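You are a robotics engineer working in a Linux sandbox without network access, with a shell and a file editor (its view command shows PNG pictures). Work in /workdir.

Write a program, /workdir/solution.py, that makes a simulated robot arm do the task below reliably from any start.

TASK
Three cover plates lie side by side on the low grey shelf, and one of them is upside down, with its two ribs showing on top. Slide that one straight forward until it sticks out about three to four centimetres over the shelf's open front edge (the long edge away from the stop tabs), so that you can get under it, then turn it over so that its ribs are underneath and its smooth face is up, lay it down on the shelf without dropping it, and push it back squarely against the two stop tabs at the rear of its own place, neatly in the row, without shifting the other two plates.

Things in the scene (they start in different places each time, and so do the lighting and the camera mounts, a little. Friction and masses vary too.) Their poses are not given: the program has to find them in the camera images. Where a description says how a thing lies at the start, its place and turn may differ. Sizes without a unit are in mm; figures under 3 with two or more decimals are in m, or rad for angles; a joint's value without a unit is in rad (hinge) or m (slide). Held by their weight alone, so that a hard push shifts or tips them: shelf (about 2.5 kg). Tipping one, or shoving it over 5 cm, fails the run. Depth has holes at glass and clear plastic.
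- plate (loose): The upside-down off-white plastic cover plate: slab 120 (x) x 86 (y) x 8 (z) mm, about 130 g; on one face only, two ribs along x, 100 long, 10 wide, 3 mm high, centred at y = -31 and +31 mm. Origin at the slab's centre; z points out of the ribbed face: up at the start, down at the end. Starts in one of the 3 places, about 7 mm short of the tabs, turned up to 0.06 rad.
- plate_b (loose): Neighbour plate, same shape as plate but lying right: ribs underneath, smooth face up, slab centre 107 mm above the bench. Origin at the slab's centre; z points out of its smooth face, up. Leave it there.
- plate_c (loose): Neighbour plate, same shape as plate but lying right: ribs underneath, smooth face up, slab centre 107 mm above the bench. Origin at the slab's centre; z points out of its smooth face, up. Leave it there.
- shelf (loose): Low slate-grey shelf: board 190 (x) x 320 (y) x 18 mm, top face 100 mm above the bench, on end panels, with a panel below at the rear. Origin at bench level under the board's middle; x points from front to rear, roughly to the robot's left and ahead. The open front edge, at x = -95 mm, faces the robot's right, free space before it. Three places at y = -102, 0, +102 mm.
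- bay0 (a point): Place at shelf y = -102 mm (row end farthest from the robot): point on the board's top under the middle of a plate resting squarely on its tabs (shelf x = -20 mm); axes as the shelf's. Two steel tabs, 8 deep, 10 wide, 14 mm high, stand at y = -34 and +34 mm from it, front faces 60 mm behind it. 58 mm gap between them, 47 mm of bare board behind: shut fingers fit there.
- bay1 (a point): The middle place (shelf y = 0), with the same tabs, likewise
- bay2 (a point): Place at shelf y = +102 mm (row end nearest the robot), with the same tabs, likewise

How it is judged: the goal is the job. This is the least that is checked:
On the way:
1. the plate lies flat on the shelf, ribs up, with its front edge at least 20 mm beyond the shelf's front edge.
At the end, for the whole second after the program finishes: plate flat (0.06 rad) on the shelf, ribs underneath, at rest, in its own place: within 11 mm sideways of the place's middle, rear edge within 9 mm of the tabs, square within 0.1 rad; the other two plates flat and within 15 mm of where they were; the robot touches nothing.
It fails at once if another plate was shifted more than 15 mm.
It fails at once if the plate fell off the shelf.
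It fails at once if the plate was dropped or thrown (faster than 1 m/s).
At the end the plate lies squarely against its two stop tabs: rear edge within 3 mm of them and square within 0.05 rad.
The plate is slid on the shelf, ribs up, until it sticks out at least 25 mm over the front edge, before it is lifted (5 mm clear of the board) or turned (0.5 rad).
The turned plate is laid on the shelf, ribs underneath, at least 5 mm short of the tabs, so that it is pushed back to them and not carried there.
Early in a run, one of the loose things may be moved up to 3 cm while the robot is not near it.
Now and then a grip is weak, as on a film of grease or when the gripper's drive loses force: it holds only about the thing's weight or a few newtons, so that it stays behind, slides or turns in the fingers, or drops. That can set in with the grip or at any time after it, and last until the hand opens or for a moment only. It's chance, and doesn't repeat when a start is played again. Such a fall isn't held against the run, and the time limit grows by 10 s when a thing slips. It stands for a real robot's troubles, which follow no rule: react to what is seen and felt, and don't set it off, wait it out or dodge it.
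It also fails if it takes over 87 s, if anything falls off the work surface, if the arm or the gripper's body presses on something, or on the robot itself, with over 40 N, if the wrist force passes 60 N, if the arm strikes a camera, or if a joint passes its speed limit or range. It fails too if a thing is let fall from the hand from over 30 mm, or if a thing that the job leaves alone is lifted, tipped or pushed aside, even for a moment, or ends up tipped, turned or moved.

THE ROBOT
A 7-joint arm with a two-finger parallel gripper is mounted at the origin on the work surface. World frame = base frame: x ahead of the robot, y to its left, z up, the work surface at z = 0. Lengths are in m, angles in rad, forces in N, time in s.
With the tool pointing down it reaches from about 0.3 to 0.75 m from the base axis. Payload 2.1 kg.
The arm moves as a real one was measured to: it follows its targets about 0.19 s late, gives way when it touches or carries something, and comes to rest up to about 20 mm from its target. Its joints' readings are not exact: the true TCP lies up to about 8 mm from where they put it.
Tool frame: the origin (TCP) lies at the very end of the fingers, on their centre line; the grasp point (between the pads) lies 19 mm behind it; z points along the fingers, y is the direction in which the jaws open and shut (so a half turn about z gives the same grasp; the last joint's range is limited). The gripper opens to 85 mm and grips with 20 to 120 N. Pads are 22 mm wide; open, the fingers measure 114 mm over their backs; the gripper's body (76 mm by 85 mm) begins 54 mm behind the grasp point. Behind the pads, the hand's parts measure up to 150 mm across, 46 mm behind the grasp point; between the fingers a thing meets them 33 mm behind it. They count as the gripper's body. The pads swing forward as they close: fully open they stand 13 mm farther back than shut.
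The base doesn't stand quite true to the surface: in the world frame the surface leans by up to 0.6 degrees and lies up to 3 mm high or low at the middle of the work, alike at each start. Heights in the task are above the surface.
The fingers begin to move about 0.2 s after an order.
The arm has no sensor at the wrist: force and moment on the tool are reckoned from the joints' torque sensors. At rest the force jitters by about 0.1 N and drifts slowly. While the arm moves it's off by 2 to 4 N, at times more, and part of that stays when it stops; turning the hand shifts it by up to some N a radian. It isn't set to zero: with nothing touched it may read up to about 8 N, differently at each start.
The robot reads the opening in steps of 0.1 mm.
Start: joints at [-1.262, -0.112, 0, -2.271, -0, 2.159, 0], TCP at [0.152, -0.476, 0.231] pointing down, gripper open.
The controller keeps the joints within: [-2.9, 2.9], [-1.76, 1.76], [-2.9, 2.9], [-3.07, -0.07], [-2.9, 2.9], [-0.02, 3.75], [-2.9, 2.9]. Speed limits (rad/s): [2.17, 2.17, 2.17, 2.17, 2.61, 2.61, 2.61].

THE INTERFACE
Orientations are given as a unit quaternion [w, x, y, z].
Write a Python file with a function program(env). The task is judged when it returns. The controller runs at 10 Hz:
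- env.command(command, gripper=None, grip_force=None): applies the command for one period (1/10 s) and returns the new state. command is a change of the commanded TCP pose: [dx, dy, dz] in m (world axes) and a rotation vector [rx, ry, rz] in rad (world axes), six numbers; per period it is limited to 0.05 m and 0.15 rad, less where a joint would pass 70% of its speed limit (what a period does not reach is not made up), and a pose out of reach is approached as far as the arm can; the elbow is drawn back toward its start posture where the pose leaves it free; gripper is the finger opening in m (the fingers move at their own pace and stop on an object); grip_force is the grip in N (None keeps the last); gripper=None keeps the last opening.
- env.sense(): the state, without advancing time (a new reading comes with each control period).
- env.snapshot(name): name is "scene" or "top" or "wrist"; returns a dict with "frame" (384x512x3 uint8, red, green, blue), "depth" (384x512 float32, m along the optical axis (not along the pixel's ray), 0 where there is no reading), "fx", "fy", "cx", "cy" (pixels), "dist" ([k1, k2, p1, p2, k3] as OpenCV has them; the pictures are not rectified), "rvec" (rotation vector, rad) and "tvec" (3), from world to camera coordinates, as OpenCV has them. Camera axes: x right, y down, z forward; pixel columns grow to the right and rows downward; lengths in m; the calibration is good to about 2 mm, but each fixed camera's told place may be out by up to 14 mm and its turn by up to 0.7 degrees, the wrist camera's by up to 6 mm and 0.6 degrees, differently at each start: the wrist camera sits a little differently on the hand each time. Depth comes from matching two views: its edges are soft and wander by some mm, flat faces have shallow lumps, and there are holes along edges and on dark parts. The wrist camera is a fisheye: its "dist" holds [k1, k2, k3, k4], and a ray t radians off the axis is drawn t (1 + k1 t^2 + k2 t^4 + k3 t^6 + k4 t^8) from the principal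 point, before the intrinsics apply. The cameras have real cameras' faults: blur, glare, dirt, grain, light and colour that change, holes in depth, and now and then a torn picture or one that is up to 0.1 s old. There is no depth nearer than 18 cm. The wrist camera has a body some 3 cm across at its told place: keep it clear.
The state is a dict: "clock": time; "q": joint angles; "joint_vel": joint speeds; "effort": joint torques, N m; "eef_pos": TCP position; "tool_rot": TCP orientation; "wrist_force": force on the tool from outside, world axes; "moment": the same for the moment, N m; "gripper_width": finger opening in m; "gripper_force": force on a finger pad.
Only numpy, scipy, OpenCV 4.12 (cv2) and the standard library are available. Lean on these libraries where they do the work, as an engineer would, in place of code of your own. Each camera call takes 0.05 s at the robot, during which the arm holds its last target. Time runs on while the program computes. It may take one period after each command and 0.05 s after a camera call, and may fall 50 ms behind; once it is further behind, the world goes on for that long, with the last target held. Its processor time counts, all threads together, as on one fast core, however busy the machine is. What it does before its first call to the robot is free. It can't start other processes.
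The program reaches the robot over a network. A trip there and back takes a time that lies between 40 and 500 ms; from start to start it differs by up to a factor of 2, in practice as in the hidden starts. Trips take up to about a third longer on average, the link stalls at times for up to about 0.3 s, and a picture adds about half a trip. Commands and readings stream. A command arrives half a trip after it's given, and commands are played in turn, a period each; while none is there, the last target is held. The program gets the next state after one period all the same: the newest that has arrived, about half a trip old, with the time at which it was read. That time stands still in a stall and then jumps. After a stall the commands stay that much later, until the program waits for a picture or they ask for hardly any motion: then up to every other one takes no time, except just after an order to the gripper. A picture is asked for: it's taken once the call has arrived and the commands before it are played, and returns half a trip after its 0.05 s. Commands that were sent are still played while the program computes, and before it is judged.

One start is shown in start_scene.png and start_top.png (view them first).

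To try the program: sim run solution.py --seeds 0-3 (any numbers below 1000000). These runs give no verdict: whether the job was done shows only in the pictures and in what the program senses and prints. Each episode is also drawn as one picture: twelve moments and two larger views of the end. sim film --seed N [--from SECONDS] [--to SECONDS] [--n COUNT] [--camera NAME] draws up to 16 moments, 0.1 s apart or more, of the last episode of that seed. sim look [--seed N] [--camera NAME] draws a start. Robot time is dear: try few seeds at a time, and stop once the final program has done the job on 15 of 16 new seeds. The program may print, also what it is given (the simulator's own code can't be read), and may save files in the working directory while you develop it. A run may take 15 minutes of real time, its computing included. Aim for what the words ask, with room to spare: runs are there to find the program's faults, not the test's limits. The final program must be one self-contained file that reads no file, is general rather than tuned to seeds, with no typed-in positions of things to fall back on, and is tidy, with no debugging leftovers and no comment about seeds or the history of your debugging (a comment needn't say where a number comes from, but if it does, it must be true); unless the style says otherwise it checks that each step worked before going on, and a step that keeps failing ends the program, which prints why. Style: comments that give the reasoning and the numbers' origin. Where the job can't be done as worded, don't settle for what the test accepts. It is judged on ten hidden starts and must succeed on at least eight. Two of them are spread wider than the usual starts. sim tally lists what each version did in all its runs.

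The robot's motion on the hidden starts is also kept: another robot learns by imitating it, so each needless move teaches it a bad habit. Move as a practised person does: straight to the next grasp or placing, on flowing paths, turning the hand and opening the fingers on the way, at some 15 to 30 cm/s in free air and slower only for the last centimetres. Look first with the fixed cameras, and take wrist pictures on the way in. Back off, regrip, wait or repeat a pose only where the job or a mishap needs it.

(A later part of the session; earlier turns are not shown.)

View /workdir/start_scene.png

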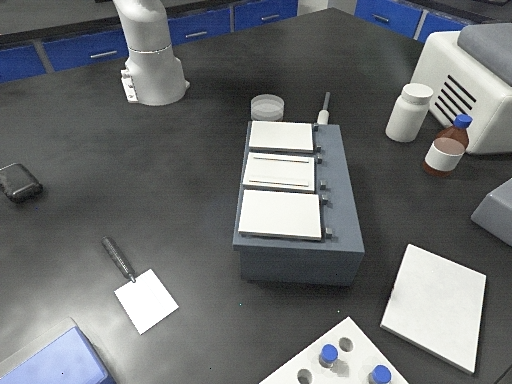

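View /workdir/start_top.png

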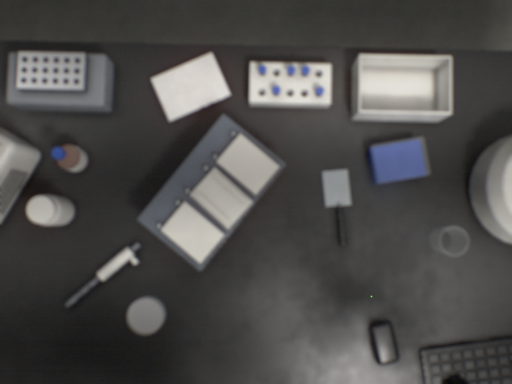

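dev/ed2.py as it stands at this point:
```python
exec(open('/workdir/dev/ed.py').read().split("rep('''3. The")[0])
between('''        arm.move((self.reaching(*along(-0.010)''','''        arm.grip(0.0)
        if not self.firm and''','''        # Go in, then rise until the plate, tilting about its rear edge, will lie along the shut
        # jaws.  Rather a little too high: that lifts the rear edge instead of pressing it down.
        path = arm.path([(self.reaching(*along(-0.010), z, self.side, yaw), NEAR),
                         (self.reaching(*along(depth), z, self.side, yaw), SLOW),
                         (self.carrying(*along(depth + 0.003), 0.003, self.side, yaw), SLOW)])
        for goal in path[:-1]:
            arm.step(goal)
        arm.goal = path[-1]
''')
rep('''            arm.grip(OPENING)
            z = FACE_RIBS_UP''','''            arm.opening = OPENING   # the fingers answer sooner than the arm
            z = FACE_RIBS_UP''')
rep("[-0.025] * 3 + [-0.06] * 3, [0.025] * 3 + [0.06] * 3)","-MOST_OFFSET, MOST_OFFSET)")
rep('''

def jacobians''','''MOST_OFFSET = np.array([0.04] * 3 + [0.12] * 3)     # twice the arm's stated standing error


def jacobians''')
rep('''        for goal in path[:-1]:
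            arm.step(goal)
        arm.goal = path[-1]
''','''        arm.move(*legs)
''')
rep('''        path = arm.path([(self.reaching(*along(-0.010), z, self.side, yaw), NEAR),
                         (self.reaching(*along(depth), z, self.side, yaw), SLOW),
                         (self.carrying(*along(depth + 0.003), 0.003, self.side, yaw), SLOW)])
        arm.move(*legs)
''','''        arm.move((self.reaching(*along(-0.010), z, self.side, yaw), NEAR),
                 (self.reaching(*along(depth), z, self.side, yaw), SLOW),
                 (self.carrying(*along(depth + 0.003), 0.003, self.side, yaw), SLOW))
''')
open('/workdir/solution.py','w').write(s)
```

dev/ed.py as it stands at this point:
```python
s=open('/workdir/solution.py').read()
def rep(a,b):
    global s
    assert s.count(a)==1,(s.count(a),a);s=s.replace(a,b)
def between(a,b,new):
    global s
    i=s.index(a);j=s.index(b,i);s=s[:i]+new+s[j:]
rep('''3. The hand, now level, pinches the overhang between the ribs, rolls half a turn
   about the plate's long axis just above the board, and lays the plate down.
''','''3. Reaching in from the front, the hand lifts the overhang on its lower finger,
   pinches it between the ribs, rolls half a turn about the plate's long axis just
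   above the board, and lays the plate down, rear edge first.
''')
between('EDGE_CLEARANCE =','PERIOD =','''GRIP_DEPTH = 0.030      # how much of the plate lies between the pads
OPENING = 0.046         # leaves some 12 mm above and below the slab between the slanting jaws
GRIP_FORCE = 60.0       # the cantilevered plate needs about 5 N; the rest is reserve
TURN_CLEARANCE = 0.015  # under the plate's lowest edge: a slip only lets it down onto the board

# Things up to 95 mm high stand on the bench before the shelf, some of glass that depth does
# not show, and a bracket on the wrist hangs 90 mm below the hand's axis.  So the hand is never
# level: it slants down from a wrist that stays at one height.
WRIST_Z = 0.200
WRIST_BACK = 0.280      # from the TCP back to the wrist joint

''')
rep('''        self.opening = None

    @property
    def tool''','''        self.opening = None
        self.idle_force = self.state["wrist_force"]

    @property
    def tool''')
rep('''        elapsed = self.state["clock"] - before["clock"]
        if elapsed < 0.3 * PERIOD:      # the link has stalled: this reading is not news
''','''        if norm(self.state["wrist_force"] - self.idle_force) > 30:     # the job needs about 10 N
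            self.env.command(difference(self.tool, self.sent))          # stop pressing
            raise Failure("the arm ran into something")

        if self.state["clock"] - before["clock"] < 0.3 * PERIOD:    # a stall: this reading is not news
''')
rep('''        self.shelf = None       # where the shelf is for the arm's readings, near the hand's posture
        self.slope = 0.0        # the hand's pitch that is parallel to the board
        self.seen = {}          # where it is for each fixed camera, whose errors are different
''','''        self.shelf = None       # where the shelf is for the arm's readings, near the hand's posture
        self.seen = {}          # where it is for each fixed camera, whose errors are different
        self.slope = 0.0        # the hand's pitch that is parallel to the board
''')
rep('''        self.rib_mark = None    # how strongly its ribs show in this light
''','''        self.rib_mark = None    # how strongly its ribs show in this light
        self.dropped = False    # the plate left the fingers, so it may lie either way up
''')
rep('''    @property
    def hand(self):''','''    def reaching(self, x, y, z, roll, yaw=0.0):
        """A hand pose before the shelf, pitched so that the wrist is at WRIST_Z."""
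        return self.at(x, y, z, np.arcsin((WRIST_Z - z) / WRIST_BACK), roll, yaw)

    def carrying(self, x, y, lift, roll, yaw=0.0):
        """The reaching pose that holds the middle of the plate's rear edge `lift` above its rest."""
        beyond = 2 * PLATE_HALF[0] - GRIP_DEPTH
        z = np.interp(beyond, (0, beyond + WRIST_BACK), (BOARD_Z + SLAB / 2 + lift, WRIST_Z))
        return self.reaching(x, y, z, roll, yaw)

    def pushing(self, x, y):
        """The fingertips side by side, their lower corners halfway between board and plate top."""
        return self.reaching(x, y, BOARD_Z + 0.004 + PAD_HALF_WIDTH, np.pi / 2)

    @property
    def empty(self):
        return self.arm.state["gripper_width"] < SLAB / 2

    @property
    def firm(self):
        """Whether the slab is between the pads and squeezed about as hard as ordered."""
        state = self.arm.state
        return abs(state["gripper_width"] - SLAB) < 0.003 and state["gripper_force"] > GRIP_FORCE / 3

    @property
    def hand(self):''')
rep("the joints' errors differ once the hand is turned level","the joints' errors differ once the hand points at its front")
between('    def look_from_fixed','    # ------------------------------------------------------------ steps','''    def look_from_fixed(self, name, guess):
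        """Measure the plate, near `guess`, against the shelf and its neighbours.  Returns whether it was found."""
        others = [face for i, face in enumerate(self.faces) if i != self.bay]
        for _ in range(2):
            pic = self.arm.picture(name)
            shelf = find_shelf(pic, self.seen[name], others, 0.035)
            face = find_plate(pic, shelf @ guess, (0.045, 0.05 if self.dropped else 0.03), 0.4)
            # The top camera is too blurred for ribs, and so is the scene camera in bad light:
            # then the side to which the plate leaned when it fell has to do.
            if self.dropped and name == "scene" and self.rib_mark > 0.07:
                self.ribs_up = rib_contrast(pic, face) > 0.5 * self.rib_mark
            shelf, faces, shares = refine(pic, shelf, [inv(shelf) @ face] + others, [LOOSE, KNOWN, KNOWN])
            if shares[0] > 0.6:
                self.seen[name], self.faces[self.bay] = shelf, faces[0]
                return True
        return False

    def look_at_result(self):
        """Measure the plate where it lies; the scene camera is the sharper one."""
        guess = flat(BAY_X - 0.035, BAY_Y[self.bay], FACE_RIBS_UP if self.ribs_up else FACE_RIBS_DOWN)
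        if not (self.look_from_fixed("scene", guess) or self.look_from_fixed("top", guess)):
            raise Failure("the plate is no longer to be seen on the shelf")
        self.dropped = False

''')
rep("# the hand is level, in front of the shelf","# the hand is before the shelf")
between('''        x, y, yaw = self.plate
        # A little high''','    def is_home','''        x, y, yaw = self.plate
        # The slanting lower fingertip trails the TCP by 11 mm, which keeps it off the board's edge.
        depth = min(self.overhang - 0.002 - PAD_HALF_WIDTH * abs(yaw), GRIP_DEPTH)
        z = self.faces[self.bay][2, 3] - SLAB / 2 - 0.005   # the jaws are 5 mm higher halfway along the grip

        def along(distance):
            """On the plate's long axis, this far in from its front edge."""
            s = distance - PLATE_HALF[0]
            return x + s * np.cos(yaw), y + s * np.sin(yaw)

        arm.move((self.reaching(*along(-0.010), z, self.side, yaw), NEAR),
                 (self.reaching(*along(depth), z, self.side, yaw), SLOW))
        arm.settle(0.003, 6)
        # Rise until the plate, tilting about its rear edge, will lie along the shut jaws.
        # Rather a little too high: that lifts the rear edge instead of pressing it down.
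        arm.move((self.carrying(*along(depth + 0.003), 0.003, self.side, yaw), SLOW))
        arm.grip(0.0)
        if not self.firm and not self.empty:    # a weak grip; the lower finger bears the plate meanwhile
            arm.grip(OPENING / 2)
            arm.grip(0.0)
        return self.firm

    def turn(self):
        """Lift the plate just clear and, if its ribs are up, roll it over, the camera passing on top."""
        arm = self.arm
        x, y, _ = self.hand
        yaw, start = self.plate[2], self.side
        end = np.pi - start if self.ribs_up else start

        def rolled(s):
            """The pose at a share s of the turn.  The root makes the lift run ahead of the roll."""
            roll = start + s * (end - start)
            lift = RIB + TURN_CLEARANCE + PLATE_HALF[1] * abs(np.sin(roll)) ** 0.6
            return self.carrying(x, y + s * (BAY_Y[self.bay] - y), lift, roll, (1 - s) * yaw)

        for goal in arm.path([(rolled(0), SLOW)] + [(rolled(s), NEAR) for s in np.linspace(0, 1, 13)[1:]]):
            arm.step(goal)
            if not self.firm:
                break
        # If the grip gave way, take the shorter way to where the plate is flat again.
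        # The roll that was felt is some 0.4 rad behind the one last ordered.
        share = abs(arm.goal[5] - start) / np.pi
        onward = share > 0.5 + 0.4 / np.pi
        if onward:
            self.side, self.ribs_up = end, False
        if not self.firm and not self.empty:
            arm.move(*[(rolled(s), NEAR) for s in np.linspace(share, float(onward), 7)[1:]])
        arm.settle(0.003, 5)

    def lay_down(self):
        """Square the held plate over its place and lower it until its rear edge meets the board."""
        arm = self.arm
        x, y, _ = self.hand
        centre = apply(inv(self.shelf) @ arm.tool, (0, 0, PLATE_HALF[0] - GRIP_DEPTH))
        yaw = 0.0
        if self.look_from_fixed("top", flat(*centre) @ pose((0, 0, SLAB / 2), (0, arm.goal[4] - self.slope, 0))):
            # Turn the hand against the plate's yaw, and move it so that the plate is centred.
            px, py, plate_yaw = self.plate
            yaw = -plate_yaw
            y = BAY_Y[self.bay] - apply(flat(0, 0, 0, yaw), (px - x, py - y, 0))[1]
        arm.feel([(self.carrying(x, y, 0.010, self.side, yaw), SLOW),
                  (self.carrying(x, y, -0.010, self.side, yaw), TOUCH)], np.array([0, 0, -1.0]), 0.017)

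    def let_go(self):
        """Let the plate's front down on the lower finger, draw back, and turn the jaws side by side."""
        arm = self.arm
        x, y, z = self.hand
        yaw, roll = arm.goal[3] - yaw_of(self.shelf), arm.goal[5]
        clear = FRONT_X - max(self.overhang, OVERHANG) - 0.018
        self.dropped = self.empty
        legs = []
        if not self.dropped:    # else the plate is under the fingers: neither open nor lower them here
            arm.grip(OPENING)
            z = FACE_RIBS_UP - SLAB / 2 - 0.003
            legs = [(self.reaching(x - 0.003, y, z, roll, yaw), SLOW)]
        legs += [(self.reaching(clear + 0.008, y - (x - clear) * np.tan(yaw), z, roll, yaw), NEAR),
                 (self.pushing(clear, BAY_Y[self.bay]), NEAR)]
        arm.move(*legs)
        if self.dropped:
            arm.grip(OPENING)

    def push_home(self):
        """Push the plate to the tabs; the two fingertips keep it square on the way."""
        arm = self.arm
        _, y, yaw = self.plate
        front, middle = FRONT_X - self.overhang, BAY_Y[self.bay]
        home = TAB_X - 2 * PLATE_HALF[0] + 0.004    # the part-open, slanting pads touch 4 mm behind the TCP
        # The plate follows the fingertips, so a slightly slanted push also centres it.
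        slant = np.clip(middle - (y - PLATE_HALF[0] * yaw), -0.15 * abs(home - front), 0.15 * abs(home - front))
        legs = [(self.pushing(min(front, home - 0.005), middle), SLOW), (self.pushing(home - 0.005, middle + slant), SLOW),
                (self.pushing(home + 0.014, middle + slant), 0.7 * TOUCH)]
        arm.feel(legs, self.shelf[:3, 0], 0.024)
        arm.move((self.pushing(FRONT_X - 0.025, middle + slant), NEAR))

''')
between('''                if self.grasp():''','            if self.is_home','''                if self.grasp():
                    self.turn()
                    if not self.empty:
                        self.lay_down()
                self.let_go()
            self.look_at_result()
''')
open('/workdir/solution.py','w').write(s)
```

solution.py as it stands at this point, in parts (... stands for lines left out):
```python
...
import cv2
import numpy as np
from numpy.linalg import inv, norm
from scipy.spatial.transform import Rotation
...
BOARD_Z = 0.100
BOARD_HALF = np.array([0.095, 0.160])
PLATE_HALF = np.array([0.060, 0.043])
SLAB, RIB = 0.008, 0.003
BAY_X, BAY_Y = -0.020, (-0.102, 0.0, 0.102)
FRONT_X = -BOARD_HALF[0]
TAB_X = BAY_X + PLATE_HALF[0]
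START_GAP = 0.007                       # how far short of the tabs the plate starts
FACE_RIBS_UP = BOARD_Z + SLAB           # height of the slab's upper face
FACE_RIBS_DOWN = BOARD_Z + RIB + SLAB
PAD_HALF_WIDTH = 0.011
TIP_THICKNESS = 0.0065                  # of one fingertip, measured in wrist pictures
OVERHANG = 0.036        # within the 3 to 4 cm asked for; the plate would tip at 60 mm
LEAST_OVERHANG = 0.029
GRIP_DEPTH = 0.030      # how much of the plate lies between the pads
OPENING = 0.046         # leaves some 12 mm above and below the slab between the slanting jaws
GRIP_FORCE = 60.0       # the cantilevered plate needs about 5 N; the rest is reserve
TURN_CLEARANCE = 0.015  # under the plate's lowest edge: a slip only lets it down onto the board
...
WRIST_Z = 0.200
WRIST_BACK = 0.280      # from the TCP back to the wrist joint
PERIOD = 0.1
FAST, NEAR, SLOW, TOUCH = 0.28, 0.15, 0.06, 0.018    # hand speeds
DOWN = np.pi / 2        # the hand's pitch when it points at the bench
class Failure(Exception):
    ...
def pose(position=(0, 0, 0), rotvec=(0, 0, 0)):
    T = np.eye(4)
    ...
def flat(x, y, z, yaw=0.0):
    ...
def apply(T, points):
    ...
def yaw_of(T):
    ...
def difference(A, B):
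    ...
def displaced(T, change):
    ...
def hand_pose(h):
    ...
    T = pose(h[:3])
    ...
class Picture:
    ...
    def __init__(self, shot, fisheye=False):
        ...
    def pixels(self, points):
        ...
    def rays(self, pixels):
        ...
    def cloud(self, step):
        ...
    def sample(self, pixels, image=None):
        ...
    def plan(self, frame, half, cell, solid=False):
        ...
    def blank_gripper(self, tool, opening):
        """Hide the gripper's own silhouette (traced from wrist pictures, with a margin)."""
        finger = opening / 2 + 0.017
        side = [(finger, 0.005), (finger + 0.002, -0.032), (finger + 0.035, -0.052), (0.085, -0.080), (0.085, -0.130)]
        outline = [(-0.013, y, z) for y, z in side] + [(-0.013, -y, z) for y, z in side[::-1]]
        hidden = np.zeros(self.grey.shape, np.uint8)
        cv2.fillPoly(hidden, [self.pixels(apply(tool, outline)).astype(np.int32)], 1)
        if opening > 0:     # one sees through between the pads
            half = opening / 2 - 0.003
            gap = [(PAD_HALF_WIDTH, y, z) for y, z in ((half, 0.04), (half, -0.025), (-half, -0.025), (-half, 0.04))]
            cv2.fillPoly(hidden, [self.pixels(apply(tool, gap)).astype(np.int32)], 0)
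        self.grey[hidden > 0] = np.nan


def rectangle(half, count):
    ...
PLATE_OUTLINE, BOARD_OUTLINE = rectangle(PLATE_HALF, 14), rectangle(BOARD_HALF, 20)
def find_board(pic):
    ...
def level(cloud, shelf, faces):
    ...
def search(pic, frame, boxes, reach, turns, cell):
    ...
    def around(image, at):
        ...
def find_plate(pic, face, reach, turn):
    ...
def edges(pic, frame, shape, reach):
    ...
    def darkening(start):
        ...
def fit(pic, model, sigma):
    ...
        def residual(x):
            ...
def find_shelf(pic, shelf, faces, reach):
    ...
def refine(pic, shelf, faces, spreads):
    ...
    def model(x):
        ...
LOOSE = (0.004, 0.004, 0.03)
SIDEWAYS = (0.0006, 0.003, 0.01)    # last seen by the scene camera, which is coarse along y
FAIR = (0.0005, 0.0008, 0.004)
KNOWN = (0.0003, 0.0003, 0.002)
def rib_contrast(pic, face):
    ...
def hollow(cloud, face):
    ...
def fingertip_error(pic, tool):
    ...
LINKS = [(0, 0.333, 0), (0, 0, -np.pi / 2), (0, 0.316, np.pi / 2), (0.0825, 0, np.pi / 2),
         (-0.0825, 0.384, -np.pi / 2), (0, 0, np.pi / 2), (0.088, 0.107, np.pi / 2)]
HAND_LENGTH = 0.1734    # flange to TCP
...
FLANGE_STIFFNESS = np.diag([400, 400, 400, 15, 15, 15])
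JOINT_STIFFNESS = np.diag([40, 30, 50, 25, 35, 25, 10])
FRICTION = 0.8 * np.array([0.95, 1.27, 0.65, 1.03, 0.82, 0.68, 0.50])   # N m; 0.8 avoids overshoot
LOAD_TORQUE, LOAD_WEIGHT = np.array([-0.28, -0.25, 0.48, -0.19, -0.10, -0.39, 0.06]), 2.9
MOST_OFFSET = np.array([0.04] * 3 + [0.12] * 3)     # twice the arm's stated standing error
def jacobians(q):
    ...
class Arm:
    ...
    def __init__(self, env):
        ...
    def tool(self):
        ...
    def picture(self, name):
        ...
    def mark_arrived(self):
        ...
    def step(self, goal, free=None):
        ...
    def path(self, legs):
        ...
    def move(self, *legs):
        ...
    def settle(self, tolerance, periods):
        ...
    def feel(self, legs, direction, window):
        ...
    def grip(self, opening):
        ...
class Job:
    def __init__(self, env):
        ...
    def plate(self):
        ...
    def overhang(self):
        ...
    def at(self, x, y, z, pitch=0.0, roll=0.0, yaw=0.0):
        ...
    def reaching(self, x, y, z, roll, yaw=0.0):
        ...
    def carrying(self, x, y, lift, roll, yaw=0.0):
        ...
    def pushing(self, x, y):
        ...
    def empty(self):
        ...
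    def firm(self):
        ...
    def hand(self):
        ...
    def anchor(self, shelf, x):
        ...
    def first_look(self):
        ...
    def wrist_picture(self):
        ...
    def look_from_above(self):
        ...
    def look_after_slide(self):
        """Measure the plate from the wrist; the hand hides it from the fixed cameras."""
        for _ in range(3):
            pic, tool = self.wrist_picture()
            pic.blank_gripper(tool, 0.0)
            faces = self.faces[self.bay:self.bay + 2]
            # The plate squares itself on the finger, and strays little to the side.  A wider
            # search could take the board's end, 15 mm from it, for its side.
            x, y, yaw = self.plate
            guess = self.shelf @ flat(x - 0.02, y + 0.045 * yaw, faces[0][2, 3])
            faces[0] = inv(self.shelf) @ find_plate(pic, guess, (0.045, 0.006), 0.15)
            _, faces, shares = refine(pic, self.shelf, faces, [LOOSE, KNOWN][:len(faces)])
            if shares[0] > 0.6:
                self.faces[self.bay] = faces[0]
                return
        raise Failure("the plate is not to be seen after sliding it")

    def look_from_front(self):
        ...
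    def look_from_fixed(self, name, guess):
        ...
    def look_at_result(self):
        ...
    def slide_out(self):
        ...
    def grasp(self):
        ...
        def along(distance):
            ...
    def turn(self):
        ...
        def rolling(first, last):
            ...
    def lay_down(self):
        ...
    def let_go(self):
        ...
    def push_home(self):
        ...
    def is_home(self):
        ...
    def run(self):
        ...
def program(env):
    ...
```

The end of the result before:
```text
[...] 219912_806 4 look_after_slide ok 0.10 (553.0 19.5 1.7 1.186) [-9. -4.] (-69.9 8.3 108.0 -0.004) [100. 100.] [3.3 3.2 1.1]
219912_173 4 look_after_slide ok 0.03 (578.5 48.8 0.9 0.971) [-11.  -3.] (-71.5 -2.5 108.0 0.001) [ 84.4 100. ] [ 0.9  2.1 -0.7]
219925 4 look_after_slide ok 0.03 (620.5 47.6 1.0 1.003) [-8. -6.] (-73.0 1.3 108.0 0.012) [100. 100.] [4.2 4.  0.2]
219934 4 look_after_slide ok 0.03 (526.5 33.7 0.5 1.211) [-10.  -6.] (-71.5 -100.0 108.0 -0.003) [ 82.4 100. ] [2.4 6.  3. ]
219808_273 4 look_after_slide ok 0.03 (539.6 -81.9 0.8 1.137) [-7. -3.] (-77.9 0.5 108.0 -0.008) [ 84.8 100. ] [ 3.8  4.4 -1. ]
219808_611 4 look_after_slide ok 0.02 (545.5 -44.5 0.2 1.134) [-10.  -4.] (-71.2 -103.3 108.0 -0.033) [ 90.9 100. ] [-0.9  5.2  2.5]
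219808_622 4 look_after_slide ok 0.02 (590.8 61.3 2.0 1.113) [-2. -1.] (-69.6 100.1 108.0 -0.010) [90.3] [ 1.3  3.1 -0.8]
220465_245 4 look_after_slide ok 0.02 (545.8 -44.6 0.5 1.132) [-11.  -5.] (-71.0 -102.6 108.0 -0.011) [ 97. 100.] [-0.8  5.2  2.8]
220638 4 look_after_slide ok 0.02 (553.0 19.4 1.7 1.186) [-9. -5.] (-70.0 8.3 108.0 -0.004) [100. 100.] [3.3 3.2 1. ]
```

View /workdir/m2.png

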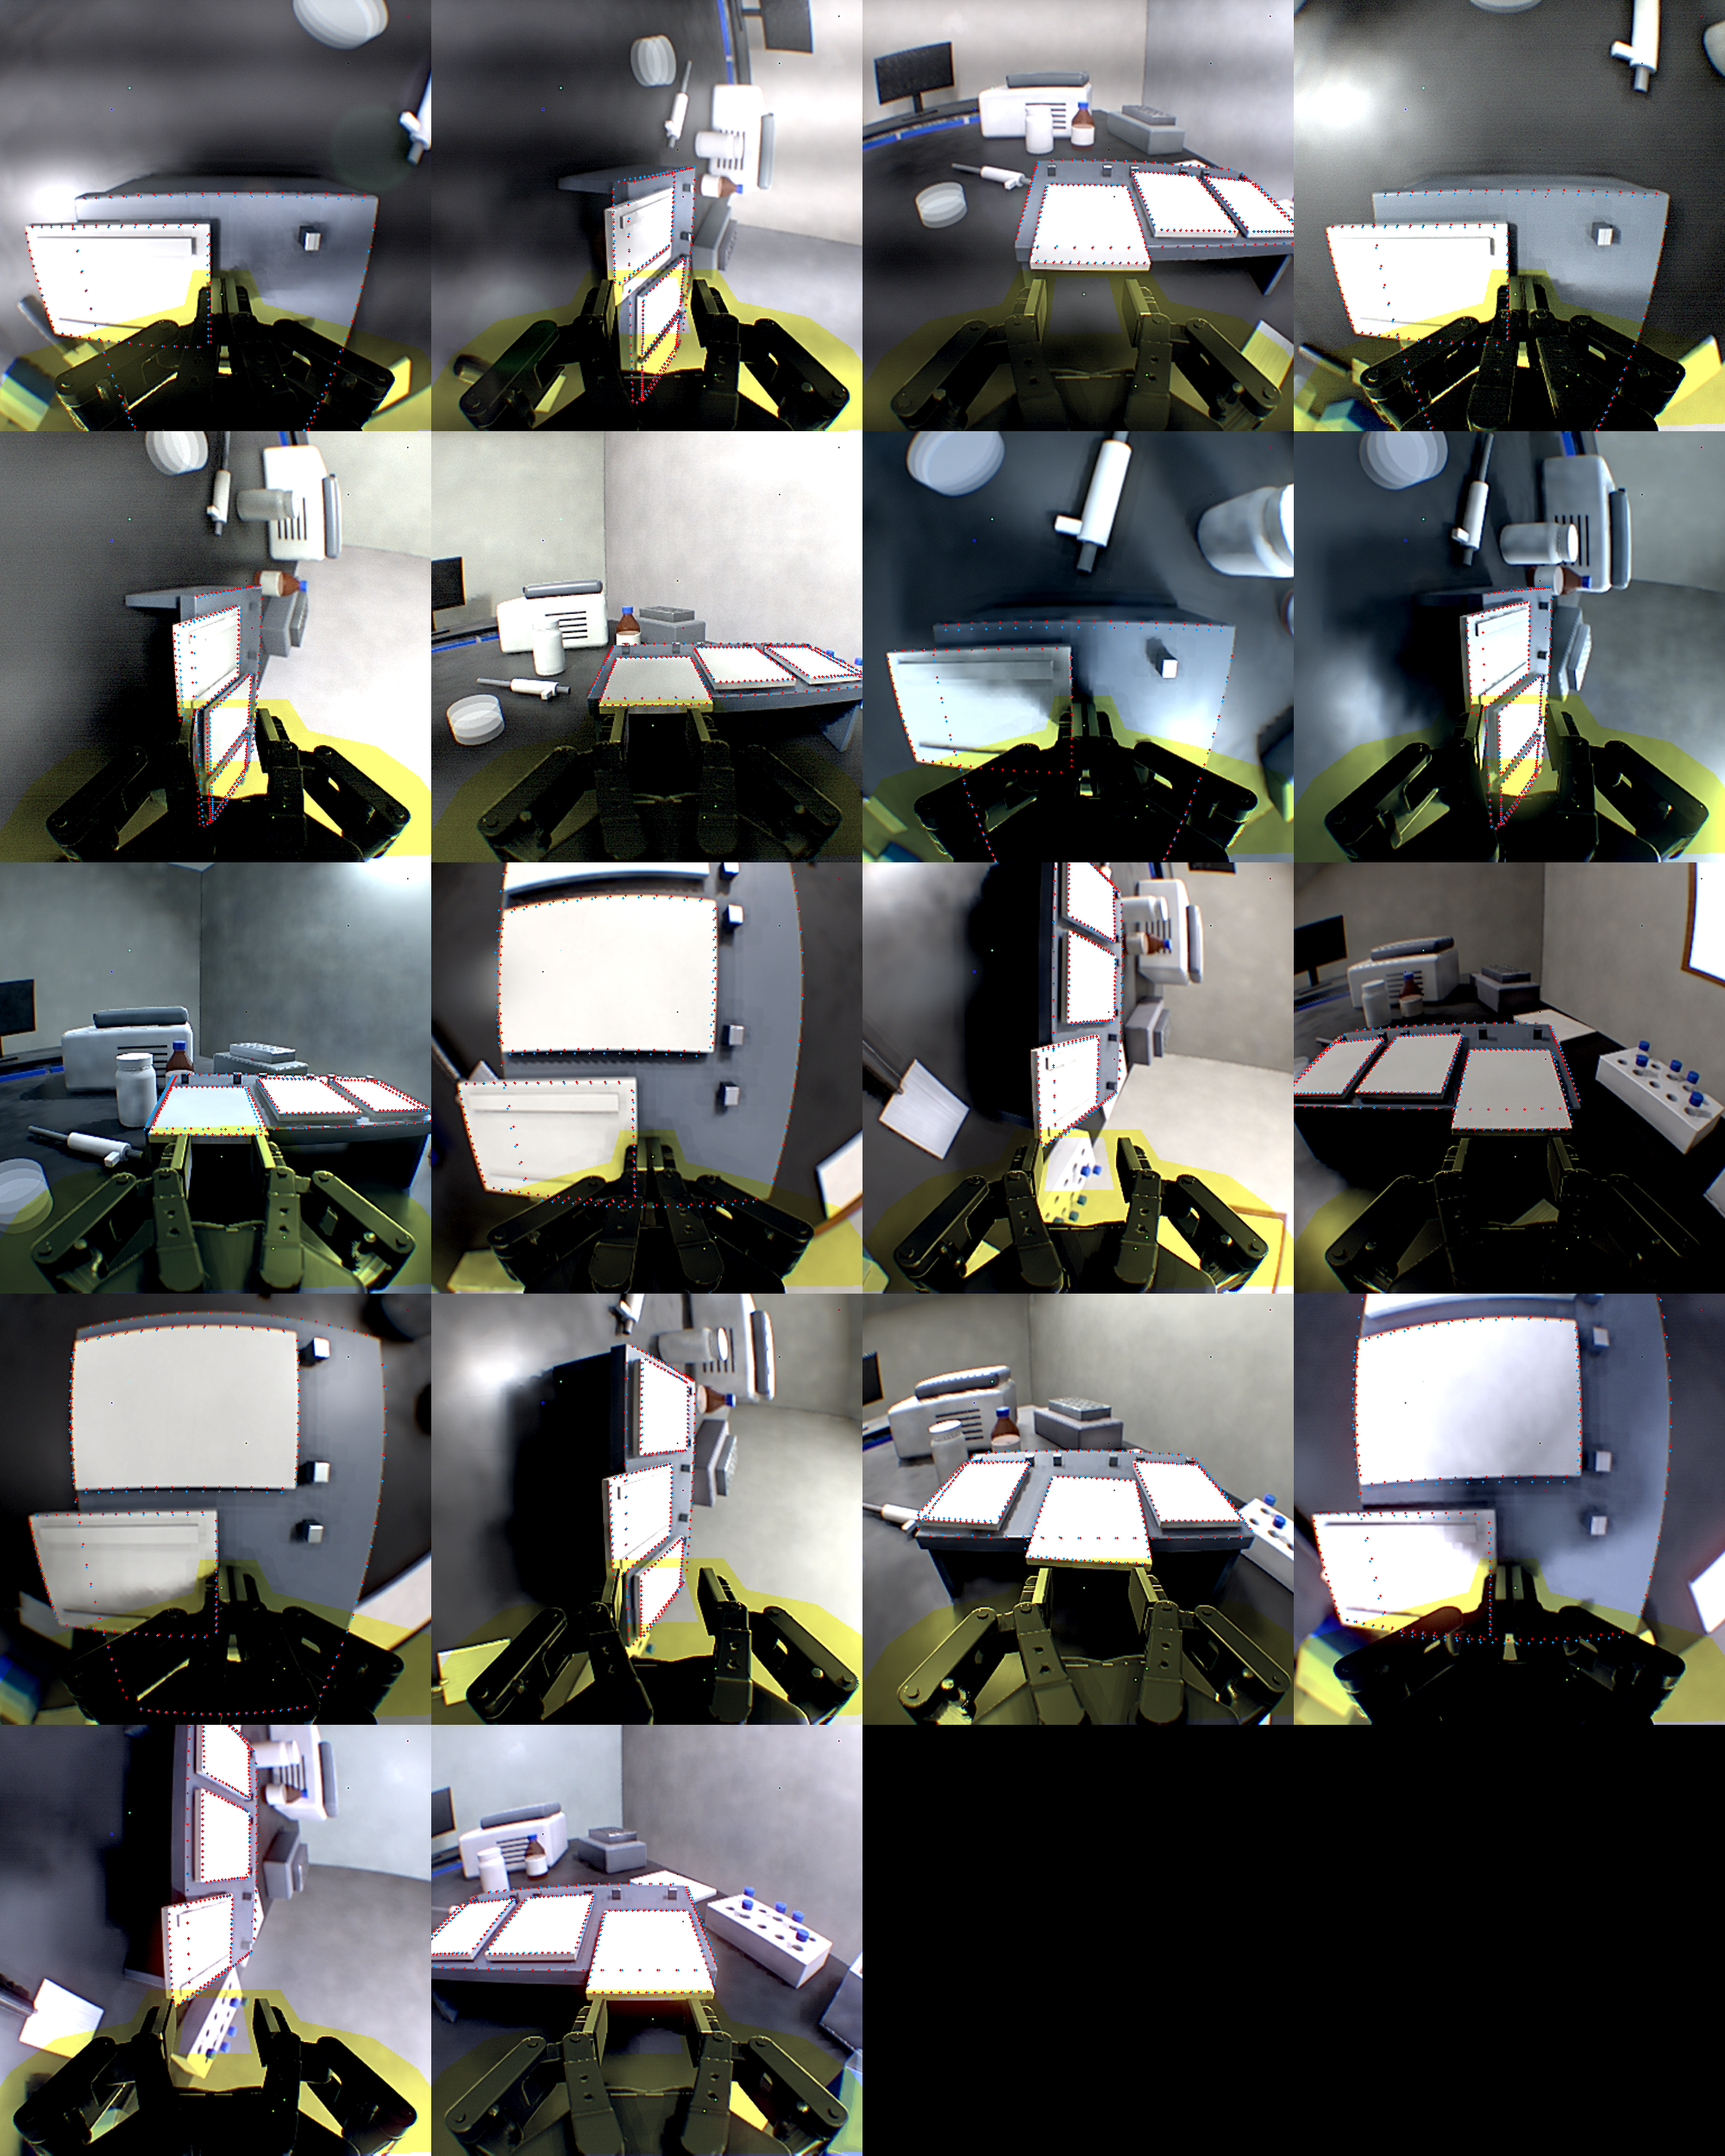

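```bash
cd /workdir; cat > dev/ed5.py <<'E'
exec(open('/workdir/dev/ed.py').read().split("rep('''3. The")[0])
between('''            half = opening / 2 - 0.003''','''            cv2.fillPoly(hidden, [self.pixels(apply(tool, gap))''','''            pad = [(x, opening / 2 - 0.003, z) for x, z in ((-0.02, 0.01), (0.011, 0.0), (0.011, -0.025))]
            gap = pad + [(x, -y, z) for x, y, z in pad[::-1]]
''')
rep('''[LOOSE, KNOWN][:len(faces)])
            if shares[0] > 0.6:''','''[LOOSE, KNOWN][:len(faces)])
            if shares[0] > 0.45:    # glare on the board may swallow a whole side''')
open('/workdir/solution.py','w').write(s)
E
python3 dev/ed5.py; cd dev; python3 rp.py 219912_355 219808_138 220465_11 220778 220751 220750_349 220638 +front | cut -c1-170; cd ..; awk 'length>118{print FILENAME":"FNR": "length}' solution.py; sed -n 1,60p solution.py; sed -n '/^class Job/,$p' solution.py
```

```text
219912_355 5 look_from_front ok 0.17 (554.4 -27.3 -4.8 0.948) [4. 9.] (-69.6 99.7 108.0 0.004) [58.3 50.  79.6] [2.5 7.1 5. ]
219912_355 8 look_from_front ok 0.04 (560.4 -23.2 -3.6 0.924) [-14.  13.] (-70.0 99.8 111.0 0.002) [ 96.4 100.  100. ] [2.5 7.1 5. ]
219808_138 5 look_from_front ok 0.04 (595.5 106.7 -4.4 0.989) [-18.   0.] (-68.5 103.2 108.0 0.007) [ 25.   86.7 100. ] [-0.6  3.6  1.4]
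219808_138 8 look_from_front ok 0.04 (601.3 114.0 -3.5 0.999) [-15.   3.] (-67.6 110.4 111.0 -0.004) [ 83.9  78.6 100. ] [-0.6  3.6  1.4]
220465_11 5 look_from_front ok 0.04 (517.5 -43.5 -9.1 1.153) [-28.  19.] (-70.7 -104.9 108.0 -0.004) [100.  100.   95.5] [-3.   6.3  7.6]
220465_11 8 look_from_front ok 0.04 (522.1 -42.7 -5.2 1.157) [-23.  14.] (-70.0 -100.6 111.0 -0.008) [100.  100.   98.2] [-3.   6.3  7.6]
220778 5 look_from_front ok 0.04 (607.1 49.8 -6.5 1.011) [-12.  15.] (-69.1 1.9 108.0 0.011) [ 97.8  95.9 100. ] [4.2 4.  0.1]
220778 8 look_from_front ok 0.04 (610.8 52.4 -4.0 1.008) [-11.  10.] (-71.8 -2.7 111.0 -0.085) [100.  100.   98.2] [4.2 4.  0.1]
220751 5 look_from_front ok 0.04 (532.1 -70.4 -10.9 1.032) [-25.  21.] (-74.0 -106.6 108.0 -0.010) [100.  100.   97.6] [-4.1  3.5 -0.2]
220751 8 look_from_front ok 0.04 (531.7 -73.0 -6.6 1.039) [-27.  25.] (-72.0 -104.0 111.0 0.002) [100.  100.   96.4] [-4.1  3.5 -0.2]
220750_349 5 look_from_front ok 0.04 (564.7 49.0 -7.4 0.974) [-21.  20.] (-71.1 -2.0 108.0 -0.001) [100. 100. 100.] [ 0.9  2.1 -0.7]
220750_349 8 look_from_front ok 0.04 (567.9 55.4 -5.0 0.988) [-13.  18.] (-75.6 -3.8 111.0 -0.007) [100. 100. 100.] [ 0.9  2.1 -0.7]
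220638 5 look_from_front ok 0.04 (537.5 19.2 -7.0 1.190) [-13.  19.] (-70.2 8.0 108.0 -0.006) [ 97.7 100.  100. ] [3.3 3.2 1. ]
220638 8 look_from_front ok 0.04 (542.3 22.4 -4.9 1.185) [-11.  11.] (-72.7 -0.5 108.0 0.014) [ 83.9 100.   98.2] [3.3 3.2 1. ]
220638 9 look_from_front ok 0.04 (538.4 19.6 -7.5 1.192) [-15.  18.] (-72.6 -0.3 108.0 0.012) [ 97.4 100.  100. ] [3.3 3.2 1. ]
220638 12 look_from_front ok 0.04 (542.8 22.1 -5.1 1.184) [-12.  10.] (-76.8 2.2 111.0 -0.009) [ 83.9 100.   98.2] [3.3 3.2 1. ]
solution.py:271: 123
solution.py:927: 123
"""Turn the upside-down cover plate over and push it home against its tabs.

1. The fixed cameras find the shelf and the plate whose ribs show.
2. Shut fingers, pointing down, slide that plate out over the front edge.
3. Reaching in from the front, the hand lifts the overhang on its lower finger,
   pinches it between the ribs, rolls half a turn about the plate's long axis just
   above the board, and lays the plate down, rear edge first.
4. With the jaws side by side, the two fingertips push it back to the tabs.

The plate is looked at after every step, and what is seen picks the next step,
so a slip simply leads to the step that mends it.  Units are m, rad, N and s.
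"""
import cv2
import numpy as np
from numpy.linalg import inv, norm
from scipy.spatial.transform import Rotation

cv2.setNumThreads(1)    # all threads' time is charged to the robot's clock

# Sizes from the task text, in the shelf's frame (x from front to rear).
BOARD_Z = 0.100
BOARD_HALF = np.array([0.095, 0.160])
PLATE_HALF = np.array([0.060, 0.043])
SLAB, RIB = 0.008, 0.003
BAY_X, BAY_Y = -0.020, (-0.102, 0.0, 0.102)
FRONT_X = -BOARD_HALF[0]
TAB_X = BAY_X + PLATE_HALF[0]
START_GAP = 0.007                       # how far short of the tabs the plate starts
FACE_RIBS_UP = BOARD_Z + SLAB           # height of the slab's upper face
FACE_RIBS_DOWN = BOARD_Z + RIB + SLAB
PAD_HALF_WIDTH = 0.011
TIP_THICKNESS = 0.0065                  # of one fingertip, measured in wrist pictures

OVERHANG = 0.036        # within the 3 to 4 cm asked for; the plate would tip at 60 mm
LEAST_OVERHANG = 0.029
GRIP_DEPTH = 0.030      # how much of the plate lies between the pads
OPENING = 0.046         # leaves some 12 mm above and below the slab between the slanting jaws
GRIP_FORCE = 60.0       # the cantilevered plate needs about 5 N; the rest is reserve
TURN_CLEARANCE = 0.015  # under the plate's lowest edge: a slip only lets it down onto the board

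# Things up to 95 mm high stand on the bench before the shelf, some of glass that depth does
# not show, and a bracket on the wrist hangs 90 mm below the hand's axis.  So the hand is never
# level: it slants down from a wrist that stays at one height.
WRIST_Z = 0.200
WRIST_BACK = 0.280      # from the TCP back to the wrist joint

PERIOD = 0.1
FAST, NEAR, SLOW, TOUCH = 0.28, 0.15, 0.06, 0.018    # hand speeds
DOWN = np.pi / 2        # the hand's pitch when it points at the bench


class Failure(Exception):
    """A step that keeps failing, or a state that cannot be mended."""


# ---------------------------------------------------------------- poses

def pose(position=(0, 0, 0), rotvec=(0, 0, 0)):
    T = np.eye(4)
    T[:3, :3] = cv2.Rodrigues(np.array(rotvec, float))[0]
class Job:
    def __init__(self, env):
        self.arm = Arm(env)
        self.shelf = None       # where the shelf is for the arm's readings, near the hand's posture
        self.seen = {}          # where it is for each fixed camera, whose errors are different
        self.slope = 0.0        # the hand's pitch that is parallel to the board
        self.faces = None       # the three plates' upper faces in the shelf's frame
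        self.bay = None
        self.ribs_up = True
        self.rib_mark = None    # how strongly its ribs show in this light
        self.dropped = False    # the plate left the fingers, so it may lie either way up
        self.told_mount = self.arm.picture("wrist").view @ self.arm.tool    # exact only at rest
        self.mount = np.zeros(3)    # correction of the wrist camera's told place
        self.side = 0.0             # roll of the next grasp: 0 or pi
        self.push_z = BOARD_Z + 0.0135  # the fingertips were found to touch the board 5 mm lower

    @property
    def plate(self):
        """x, y and yaw of the plate in the shelf's frame."""
        face = self.faces[self.bay]
        return face[0, 3], face[1, 3], yaw_of(face)

    @property
    def overhang(self):
        x, _, yaw = self.plate
        return FRONT_X - (x - PLATE_HALF[0] * np.cos(yaw))

    def at(self, x, y, z, pitch=0.0, roll=0.0, yaw=0.0):
        """A hand pose given in the shelf's frame."""
        return np.r_[apply(self.shelf, (x, y, z)), yaw_of(self.shelf) + yaw, self.slope + pitch, roll]

    def reaching(self, x, y, z, roll, yaw=0.0):
        """A hand pose before the shelf, pitched so that the wrist is at WRIST_Z."""
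        return self.at(x, y, z, np.arcsin((WRIST_Z - z) / WRIST_BACK), roll, yaw)

    def carrying(self, x, y, lift, roll, yaw=0.0):
        """The reaching pose that holds the middle of the plate's rear edge `lift` above its rest."""
        beyond = 2 * PLATE_HALF[0] - GRIP_DEPTH
        z = np.interp(beyond, (0, beyond + WRIST_BACK), (BOARD_Z + SLAB / 2 + lift, WRIST_Z))
        return self.reaching(x, y, z, roll, yaw)

    def pushing(self, x, y):
        """The fingertips side by side, their lower corners halfway between board and plate top."""
        return self.reaching(x, y, self.push_z, np.pi / 2)

    @property
    def empty(self):
        return self.arm.state["gripper_width"] < SLAB / 2

    @property
    def firm(self):
        """Whether the slab is between the pads and squeezed about as hard as ordered."""
        state = self.arm.state
        return abs(state["gripper_width"] - SLAB) < 0.003 and state["gripper_force"] > GRIP_FORCE / 3

    @property
    def hand(self):
        """The hand's goal position in the shelf's frame."""
        return apply(inv(self.shelf), self.arm.goal[:3])

    def anchor(self, shelf, x):
        """Adopt a measured shelf pose, set level about the point where the hand will work."""
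        self.slope = np.clip(-shelf[2, 0], -0.025, 0.025)
        point = np.array([x, BAY_Y[self.bay], BOARD_Z])
        self.shelf = flat(*apply(shelf, point), yaw_of(shelf)) @ flat(*-point)

    # ------------------------------------------------------------ looking

    def first_look(self):
        """Find the shelf, and weigh both fixed cameras' evidence for which plate is ribs up."""
        evidence = np.zeros(3)
        for _ in range(4):
            top, scene = self.arm.picture("top"), self.arm.picture("scene")
            rough = find_board(top)
            rough = find_board(scene) if rough is None else rough
            if rough is None:
                continue
            row = [flat(BAY_X - START_GAP, y, FACE_RIBS_DOWN) for y in BAY_Y]
            for name, pic in (("top", top), ("scene", scene)):
                shelf = self.seen[name] = find_shelf(pic, rough, row, 0.045)    # they disagree by up to 3 cm
                faces = [find_plate(pic, shelf @ face, (0.033, 0.012), 0.1) for face in row]
                # Either picture may be overexposed, so depth votes too: between the ribs the
                # face is 3 mm lower.  Each cue is scaled by about its scatter on smooth plates.
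                cloud = pic.cloud(3)
                evidence += [rib_contrast(pic, face) / 0.02 + hollow(cloud, face) / 0.001 for face in faces]
            self.bay = int(np.argmax(evidence))
            faces[self.bay] = find_plate(scene, faces[self.bay] @ flat(0, 0, -RIB), (0.006, 0.006), 0)
            shelf, self.faces, shares = refine(scene, shelf, [inv(shelf) @ f for f in faces], [LOOSE] * 3)
            if min(shares) > 0.5 and evidence.max() - np.median(evidence) > 1.5:
                self.rib_mark = rib_contrast(scene, shelf @ self.faces[self.bay])
                self.anchor(shelf, 0.0)
                return
        raise Failure("the fixed cameras do not show a shelf with one plate ribs up")

    def wrist_picture(self):
        """A wrist picture with its mount corrected, and the tool's pose when it was taken."""
        pic = self.arm.picture("wrist")
        tool = inv(pic.view) @ self.told_mount
        pic.view = pose(self.mount) @ pic.view
        return pic, tool

    def look_from_above(self):
        """Correct the wrist camera's mount by the fingertips, then locate shelf and plate."""
        for _ in range(3):
            pic, tool = self.wrist_picture()
            error = fingertip_error(pic, tool)
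            if error is not None:
                self.mount += error
                pic.view = pose(error) @ pic.view
            pic.blank_gripper(tool, 0.0)
            # The gripper hides the plates on the far side.  Any of the others, or the
            # shelf, may have been moved by 3 cm since the first look.
            faces = self.faces[self.bay:]
            shelf = find_shelf(pic, self.shelf, faces, 0.05)
            found = [inv(shelf) @ find_plate(pic, shelf @ face, (0.035, 0.02), 0.1) for face in faces]
            moved = [norm(new[:2, 3] - old[:2, 3]) > 0.006 for new, old in zip(found, faces)]
            shelf, faces, shares = refine(pic, shelf, [new if m else old for new, old, m in zip(found, faces, moved)],
                                          [LOOSE if m else SIDEWAYS for m in moved])
            if shares[0] > 0.6:
                self.faces[self.bay:] = faces
                self.anchor(shelf, 0.0)
                return apply(pic.view, tool[:3, 3]), pic.view[:3, :3]
        raise Failure("the wrist camera does not find the plate from above")

    def look_after_slide(self):
        """Measure the plate from the wrist; the hand hides it from the fixed cameras."""
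        for _ in range(3):
            pic, tool = self.wrist_picture()
            pic.blank_gripper(tool, 0.0)
            faces = self.faces[self.bay:self.bay + 2]
            # The plate squares itself on the finger, and strays little to the side.  A wider
            # search could take the board's end, 15 mm from it, for its side.
            x, y, yaw = self.plate
            guess = self.shelf @ flat(x - 0.02, y + 0.045 * yaw, faces[0][2, 3])
            faces[0] = inv(self.shelf) @ find_plate(pic, guess, (0.045, 0.006), 0.15)
            _, faces, shares = refine(pic, self.shelf, faces, [LOOSE, KNOWN][:len(faces)])
            if shares[0] > 0.45:    # glare on the board may swallow a whole side
                self.faces[self.bay] = faces[0]
                return
        raise Failure("the plate is not to be seen after sliding it")

    def look_from_front(self):
        """Locate the shelf anew: the joints' errors differ once the hand points at its front."""
        for _ in range(3):
            pic, tool = self.wrist_picture()
            pic.blank_gripper(tool, OPENING)
            shelf = find_shelf(pic, self.shelf, self.faces, 0.018)
            spreads = [SIDEWAYS if i == self.bay else FAIR for i in range(3)]
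            shelf, faces, shares = refine(pic, shelf, self.faces, spreads)
            if shares[self.bay] > 0.5:
                self.faces[self.bay] = faces[self.bay]
                self.anchor(shelf, FRONT_X)
                return
        raise Failure("the wrist camera does not find the plate from the front")

    def look_from_fixed(self, name, guess):
        """Measure the plate, near `guess`, against the shelf and its neighbours; False if not found."""
        for _ in range(2):
            pic = self.arm.picture(name)
            shelf = find_shelf(pic, self.seen[name], self.faces[:self.bay] + self.faces[self.bay + 1:], 0.035)
            face = find_plate(pic, shelf @ guess, (0.045, 0.05 if self.dropped else 0.03), 0.4)
            faces, spreads = list(self.faces), [KNOWN] * 3
            faces[self.bay], spreads[self.bay] = inv(shelf) @ face, LOOSE
            shelf, faces, shares = refine(pic, shelf, faces, spreads)
            if shares[self.bay] < 0.6:
                continue
            if name == "scene":     # the sharper camera
                # A neighbour that does not fit has been moved, and would skew later looks.
                moved = [i for i in range(3) if i != self.bay and shares[i] < 0.85]
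                for i in moved:
                    faces[i], spreads[i] = inv(shelf) @ find_plate(pic, shelf @ faces[i], (0.033, 0.015), 0.15), LOOSE
                if moved:
                    shelf, faces, _ = refine(pic, shelf, faces, spreads)
                self.faces = faces
                # In light too bad for ribs, the side to which the plate leaned when it fell has to do.
                if self.dropped and self.rib_mark > 0.07:
                    self.ribs_up = rib_contrast(pic, shelf @ faces[self.bay]) > 0.5 * self.rib_mark
            self.seen[name], self.faces[self.bay] = shelf, faces[self.bay]
            return True
        return False

    def look_at_result(self):
        """Measure the plate where it lies."""
        guess = flat(BAY_X - 0.035, BAY_Y[self.bay], FACE_RIBS_UP if self.ribs_up else FACE_RIBS_DOWN)
        if not (self.look_from_fixed("scene", guess) or self.look_from_fixed("top", guess)):
            raise Failure("the plate is no longer to be seen on the shelf")
        self.dropped = False

    # ------------------------------------------------------------ steps

    def slide_out(self):
        """Reach behind the plate with shut fingers and draw it over the front edge."""
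        arm = self.arm
        x, y, _ = self.plate
        # From here the plate is far enough off for depth and shows white behind the fingertips.
        view = self.at(x + 0.01, y + 0.015, BOARD_Z + 0.09, DOWN)
        arm.opening = 0.0
        if arm.goal[4] < 1:     # the hand is before the shelf
            arm.move((self.at(min(self.hand[0], FRONT_X - 0.07), y, BOARD_Z + 0.07, 0.3), NEAR), (view, FAST))
        else:
            arm.move((view, FAST))
        arm.settle(0.005, 4)
        tip, camera = self.look_from_above()

        x, y, yaw = self.plate
        y -= PLATE_HALF[0] * np.sin(-yaw) / 2   # between the middles of the plate and of its rear edge
        behind = x + PLATE_HALF[0] + TIP_THICKNESS + 0.012
        # Only a touch tells the board's height well enough to catch an 8 mm edge.
        if not arm.feel([(self.at(behind, y, BOARD_Z + 0.04, DOWN), NEAR),
                         (self.at(behind, y, BOARD_Z + 0.012, DOWN), SLOW),
                         (self.at(behind, y, BOARD_Z - 0.014, DOWN), TOUCH)], np.array([0, 0, -1.0]), 0.026):
            raise Failure("the fingers felt no board behind the plate")
        rise = arm.state["eef_pos"][2] - apply(self.shelf, (behind, y, BOARD_Z))[2]
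        if abs(rise) > 0.009:
            arm.move((self.at(behind, y, BOARD_Z + 0.04, DOWN), SLOW))
            return
        # That error is the one the fingertips could not show: the mount's along their ray.
        ray = tip / norm(tip)
        shift = ray * rise / (camera.T @ ray)[2]
        self.mount -= shift
        self.shelf = pose(camera.T @ shift) @ self.shelf

        z = BOARD_Z + 0.0035
        end = FRONT_X - OVERHANG + 2 * PLATE_HALF[0] + TIP_THICKNESS + 0.002
        y = self.hand[1]
        arm.move((self.at(behind - 0.002, y, z + 0.001, DOWN), TOUCH), (self.at(end, y, z, DOWN), SLOW))
        arm.settle(0.002, 4)
        self.look_after_slide()
        if 0.02 < self.overhang < OVERHANG - 0.005:
            arm.move((self.at(self.hand[0] - (OVERHANG - self.overhang), y, z, DOWN), TOUCH))
            arm.settle(0.002, 4)
            self.look_after_slide()

    def grasp(self):
        """Pinch the overhang between the ribs.  Returns whether the slab is between the pads."""
        arm = self.arm
        y, front = self.plate[1], FRONT_X - self.overhang
        hand = self.hand
        legs = []
        if arm.goal[4] > 1:     # the fingers are still behind the plate
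            legs = [(self.at(hand[0] + 0.006, hand[1], BOARD_Z + 0.03, DOWN), NEAR),
                    (self.at(hand[0] - 0.04, hand[1], BOARD_Z + 0.06, DOWN - 0.15), FAST)]
        path = arm.path(legs + [(self.at(front - 0.035, y, BOARD_Z + 0.06, 0.5, self.side), FAST)])
        for goal in path:
            if goal[2] > self.at(0, y, BOARD_Z + 0.04)[2]:
                arm.opening = OPENING
            arm.step(goal)
        arm.settle(0.005, 4)
        self.look_from_front()

        x, y, yaw = self.plate
        # The slanting lower fingertip trails the TCP by 11 mm, which keeps it off the board's edge.
        depth = min(self.overhang - 0.002 - PAD_HALF_WIDTH * abs(yaw), GRIP_DEPTH)
        z = self.faces[self.bay][2, 3] - SLAB / 2 - 0.005   # the jaws are 5 mm higher halfway along the grip

        def along(distance):
            """On the plate's long axis, this far in from its front edge."""
            s = distance - PLATE_HALF[0]
            return x + s * np.cos(yaw), y + s * np.sin(yaw)

        # Go in, then rise until the plate, tilting about its rear edge, will lie along the shut
        # jaws.  Rather a little too high: that lifts the rear edge instead of pressing it down.
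        arm.move((self.reaching(*along(-0.010), z, self.side, yaw), NEAR),
                 (self.reaching(*along(depth), z, self.side, yaw), SLOW),
                 (self.carrying(*along(depth + 0.003), 0.003, self.side, yaw), SLOW))
        arm.grip(0.0)
        if not self.firm and not self.empty:    # a weak grip; the lower finger bears the plate meanwhile
            arm.grip(OPENING / 2)
            arm.grip(0.0)
        return self.firm

    def turn(self):
        """Lift the plate just clear and, if its ribs are up, roll it over, the camera passing on top."""
        arm = self.arm
        x, y, _ = self.hand
        yaw, start = self.plate[2], self.side
        end = np.pi - start if self.ribs_up else start

        def rolling(first, last):
            """Legs from one share of the turn to another."""
            legs, way = [], np.sign(last - first)
            for s in np.linspace(first, last, 13):
                roll = start + s * (end - start)
                # The root makes the lift run ahead of the roll, which answers faster.
                lift = RIB + TURN_CLEARANCE + PLATE_HALF[1] * abs(np.sin(roll)) ** 0.6
                # Past upright the low edge swings toward a neighbour, too far if the plate has
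                # sagged in the fingers; so the hand gives way by up to 15 mm to the other side.
                aside = 0.015 * way * np.sign(end - start) * np.sin(2.6 * max(way * (2 * s - 1), 0))
                legs.append((self.carrying(x, y + s * (BAY_Y[self.bay] - y) - aside, lift, roll, (1 - s) * yaw),
                             NEAR if legs else SLOW))
            return legs

        for goal in arm.path(rolling(0, 1)):
            arm.step(goal)
            if not self.firm:
                break
        # If the grip gave way, take the shorter way to where the plate is flat again.
        # The hand is some 0.4 rad behind the roll last ordered.
        share = abs(arm.goal[5] - start) / np.pi
        onward = share > 0.5 + 0.4 / np.pi
        if onward:
            self.side, self.ribs_up = end, False
        if not self.firm and not self.empty:
            arm.move(*rolling(share, float(onward)))
        arm.settle(0.003, 5)

    def lay_down(self):
        """Square the held plate over its place and lower it until its rear edge meets the board."""
        arm = self.arm
        x, y, _ = self.hand
        centre = apply(inv(self.shelf) @ arm.tool, (0, 0, PLATE_HALF[0] - GRIP_DEPTH))
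        yaw = 0.0
        if self.look_from_fixed("top", flat(*centre) @ pose((0, 0, SLAB / 2), (0, arm.goal[4] - self.slope, 0))):
            # Turn the hand against the plate's yaw, and move it so that the plate is centred.
            px, py, plate_yaw = self.plate
            yaw = -plate_yaw
            y = BAY_Y[self.bay] - apply(flat(0, 0, 0, yaw), (px - x, py - y, 0))[1]
        arm.feel([(self.carrying(x, y, 0.010, self.side, yaw), SLOW),
                  (self.carrying(x, y, -0.010, self.side, yaw), TOUCH)], np.array([0, 0, -1.0]), 0.017)

    def let_go(self):
        """Let the plate's front down on the lower finger, draw back, and turn the jaws side by side."""
        arm = self.arm
        x, y, z = self.hand
        yaw, roll = arm.goal[3] - yaw_of(self.shelf), arm.goal[5]
        clear = FRONT_X - max(self.overhang, OVERHANG) - 0.018
        self.dropped = self.empty
        legs = []
        if not self.dropped:    # else the plate is under the fingers: neither open nor lower them here
            arm.opening = OPENING   # the fingers answer sooner than the arm
            z = FACE_RIBS_UP - SLAB / 2 - 0.003
            legs = [(self.reaching(x - 0.003, y, z, roll, yaw), SLOW)]
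        legs += [(self.reaching(clear + 0.008, y - (x - clear) * np.tan(yaw), z, roll, yaw), NEAR),
                 (self.pushing(clear, BAY_Y[self.bay]), NEAR)]
        arm.move(*legs)
        if self.dropped:
            arm.grip(OPENING)

    def push_home(self):
        """Push the plate to the tabs; the two fingertips keep it square on the way."""
        arm = self.arm
        _, y, yaw = self.plate
        front, middle = FRONT_X - self.overhang, BAY_Y[self.bay]
        home = TAB_X - 2 * PLATE_HALF[0] + 0.004    # the part-open, slanting pads touch 4 mm behind the TCP
        # The plate follows the fingertips, so a slightly slanted push also centres it.
        slant = np.clip(middle - (y - PLATE_HALF[0] * yaw), -0.15 * abs(home - front), 0.15 * abs(home - front))
        legs = [(self.pushing(min(front, home - 0.005), middle), SLOW), (self.pushing(home - 0.005, middle + slant), SLOW),
                (self.pushing(home + 0.014, middle + slant), 0.7 * TOUCH)]
        arm.feel(legs, self.shelf[:3, 0], 0.034)
        reached = self.hand[0]
        arm.move((self.pushing(FRONT_X - 0.025, middle + slant), NEAR))
        self.look_at_result()
        # If another push is needed, learn from this one.
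        if reached > FRONT_X - self.overhang + 0.012:   # the fingertips rode over the plate
            self.push_z -= 0.003
        elif reached < FRONT_X + 0.010:                 # they caught on the board's edge
            self.push_z += 0.003

    def is_home(self):
        x, y, yaw = self.plate
        return (not self.ribs_up and TAB_X - x - PLATE_HALF[0] < 0.002 and abs(yaw) < 0.035
                and abs(y - BAY_Y[self.bay]) < 0.008)

    def run(self):
        self.first_look()
        for _ in range(8):
            _, y, yaw = self.plate
            if not self.ribs_up and abs(y - PLATE_HALF[0] * yaw - BAY_Y[self.bay]) < 0.010 and abs(yaw) < 0.12:
                self.push_home()
            elif self.overhang < LEAST_OVERHANG:
                self.slide_out()
                continue
            else:
                if self.grasp():
                    self.turn()
                    if not self.empty:
                        self.lay_down()
                self.let_go()
                self.look_at_result()
            if self.is_home():
                return
            self.look_from_front()
        raise Failure("the plate is still not in its place after repeated tries")


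def program(env):
    try:
        Job(env).run()
        print("The plate lies ribs down against its tabs.")
    except Failure as reason:
        print("Stopped:", reason)
```

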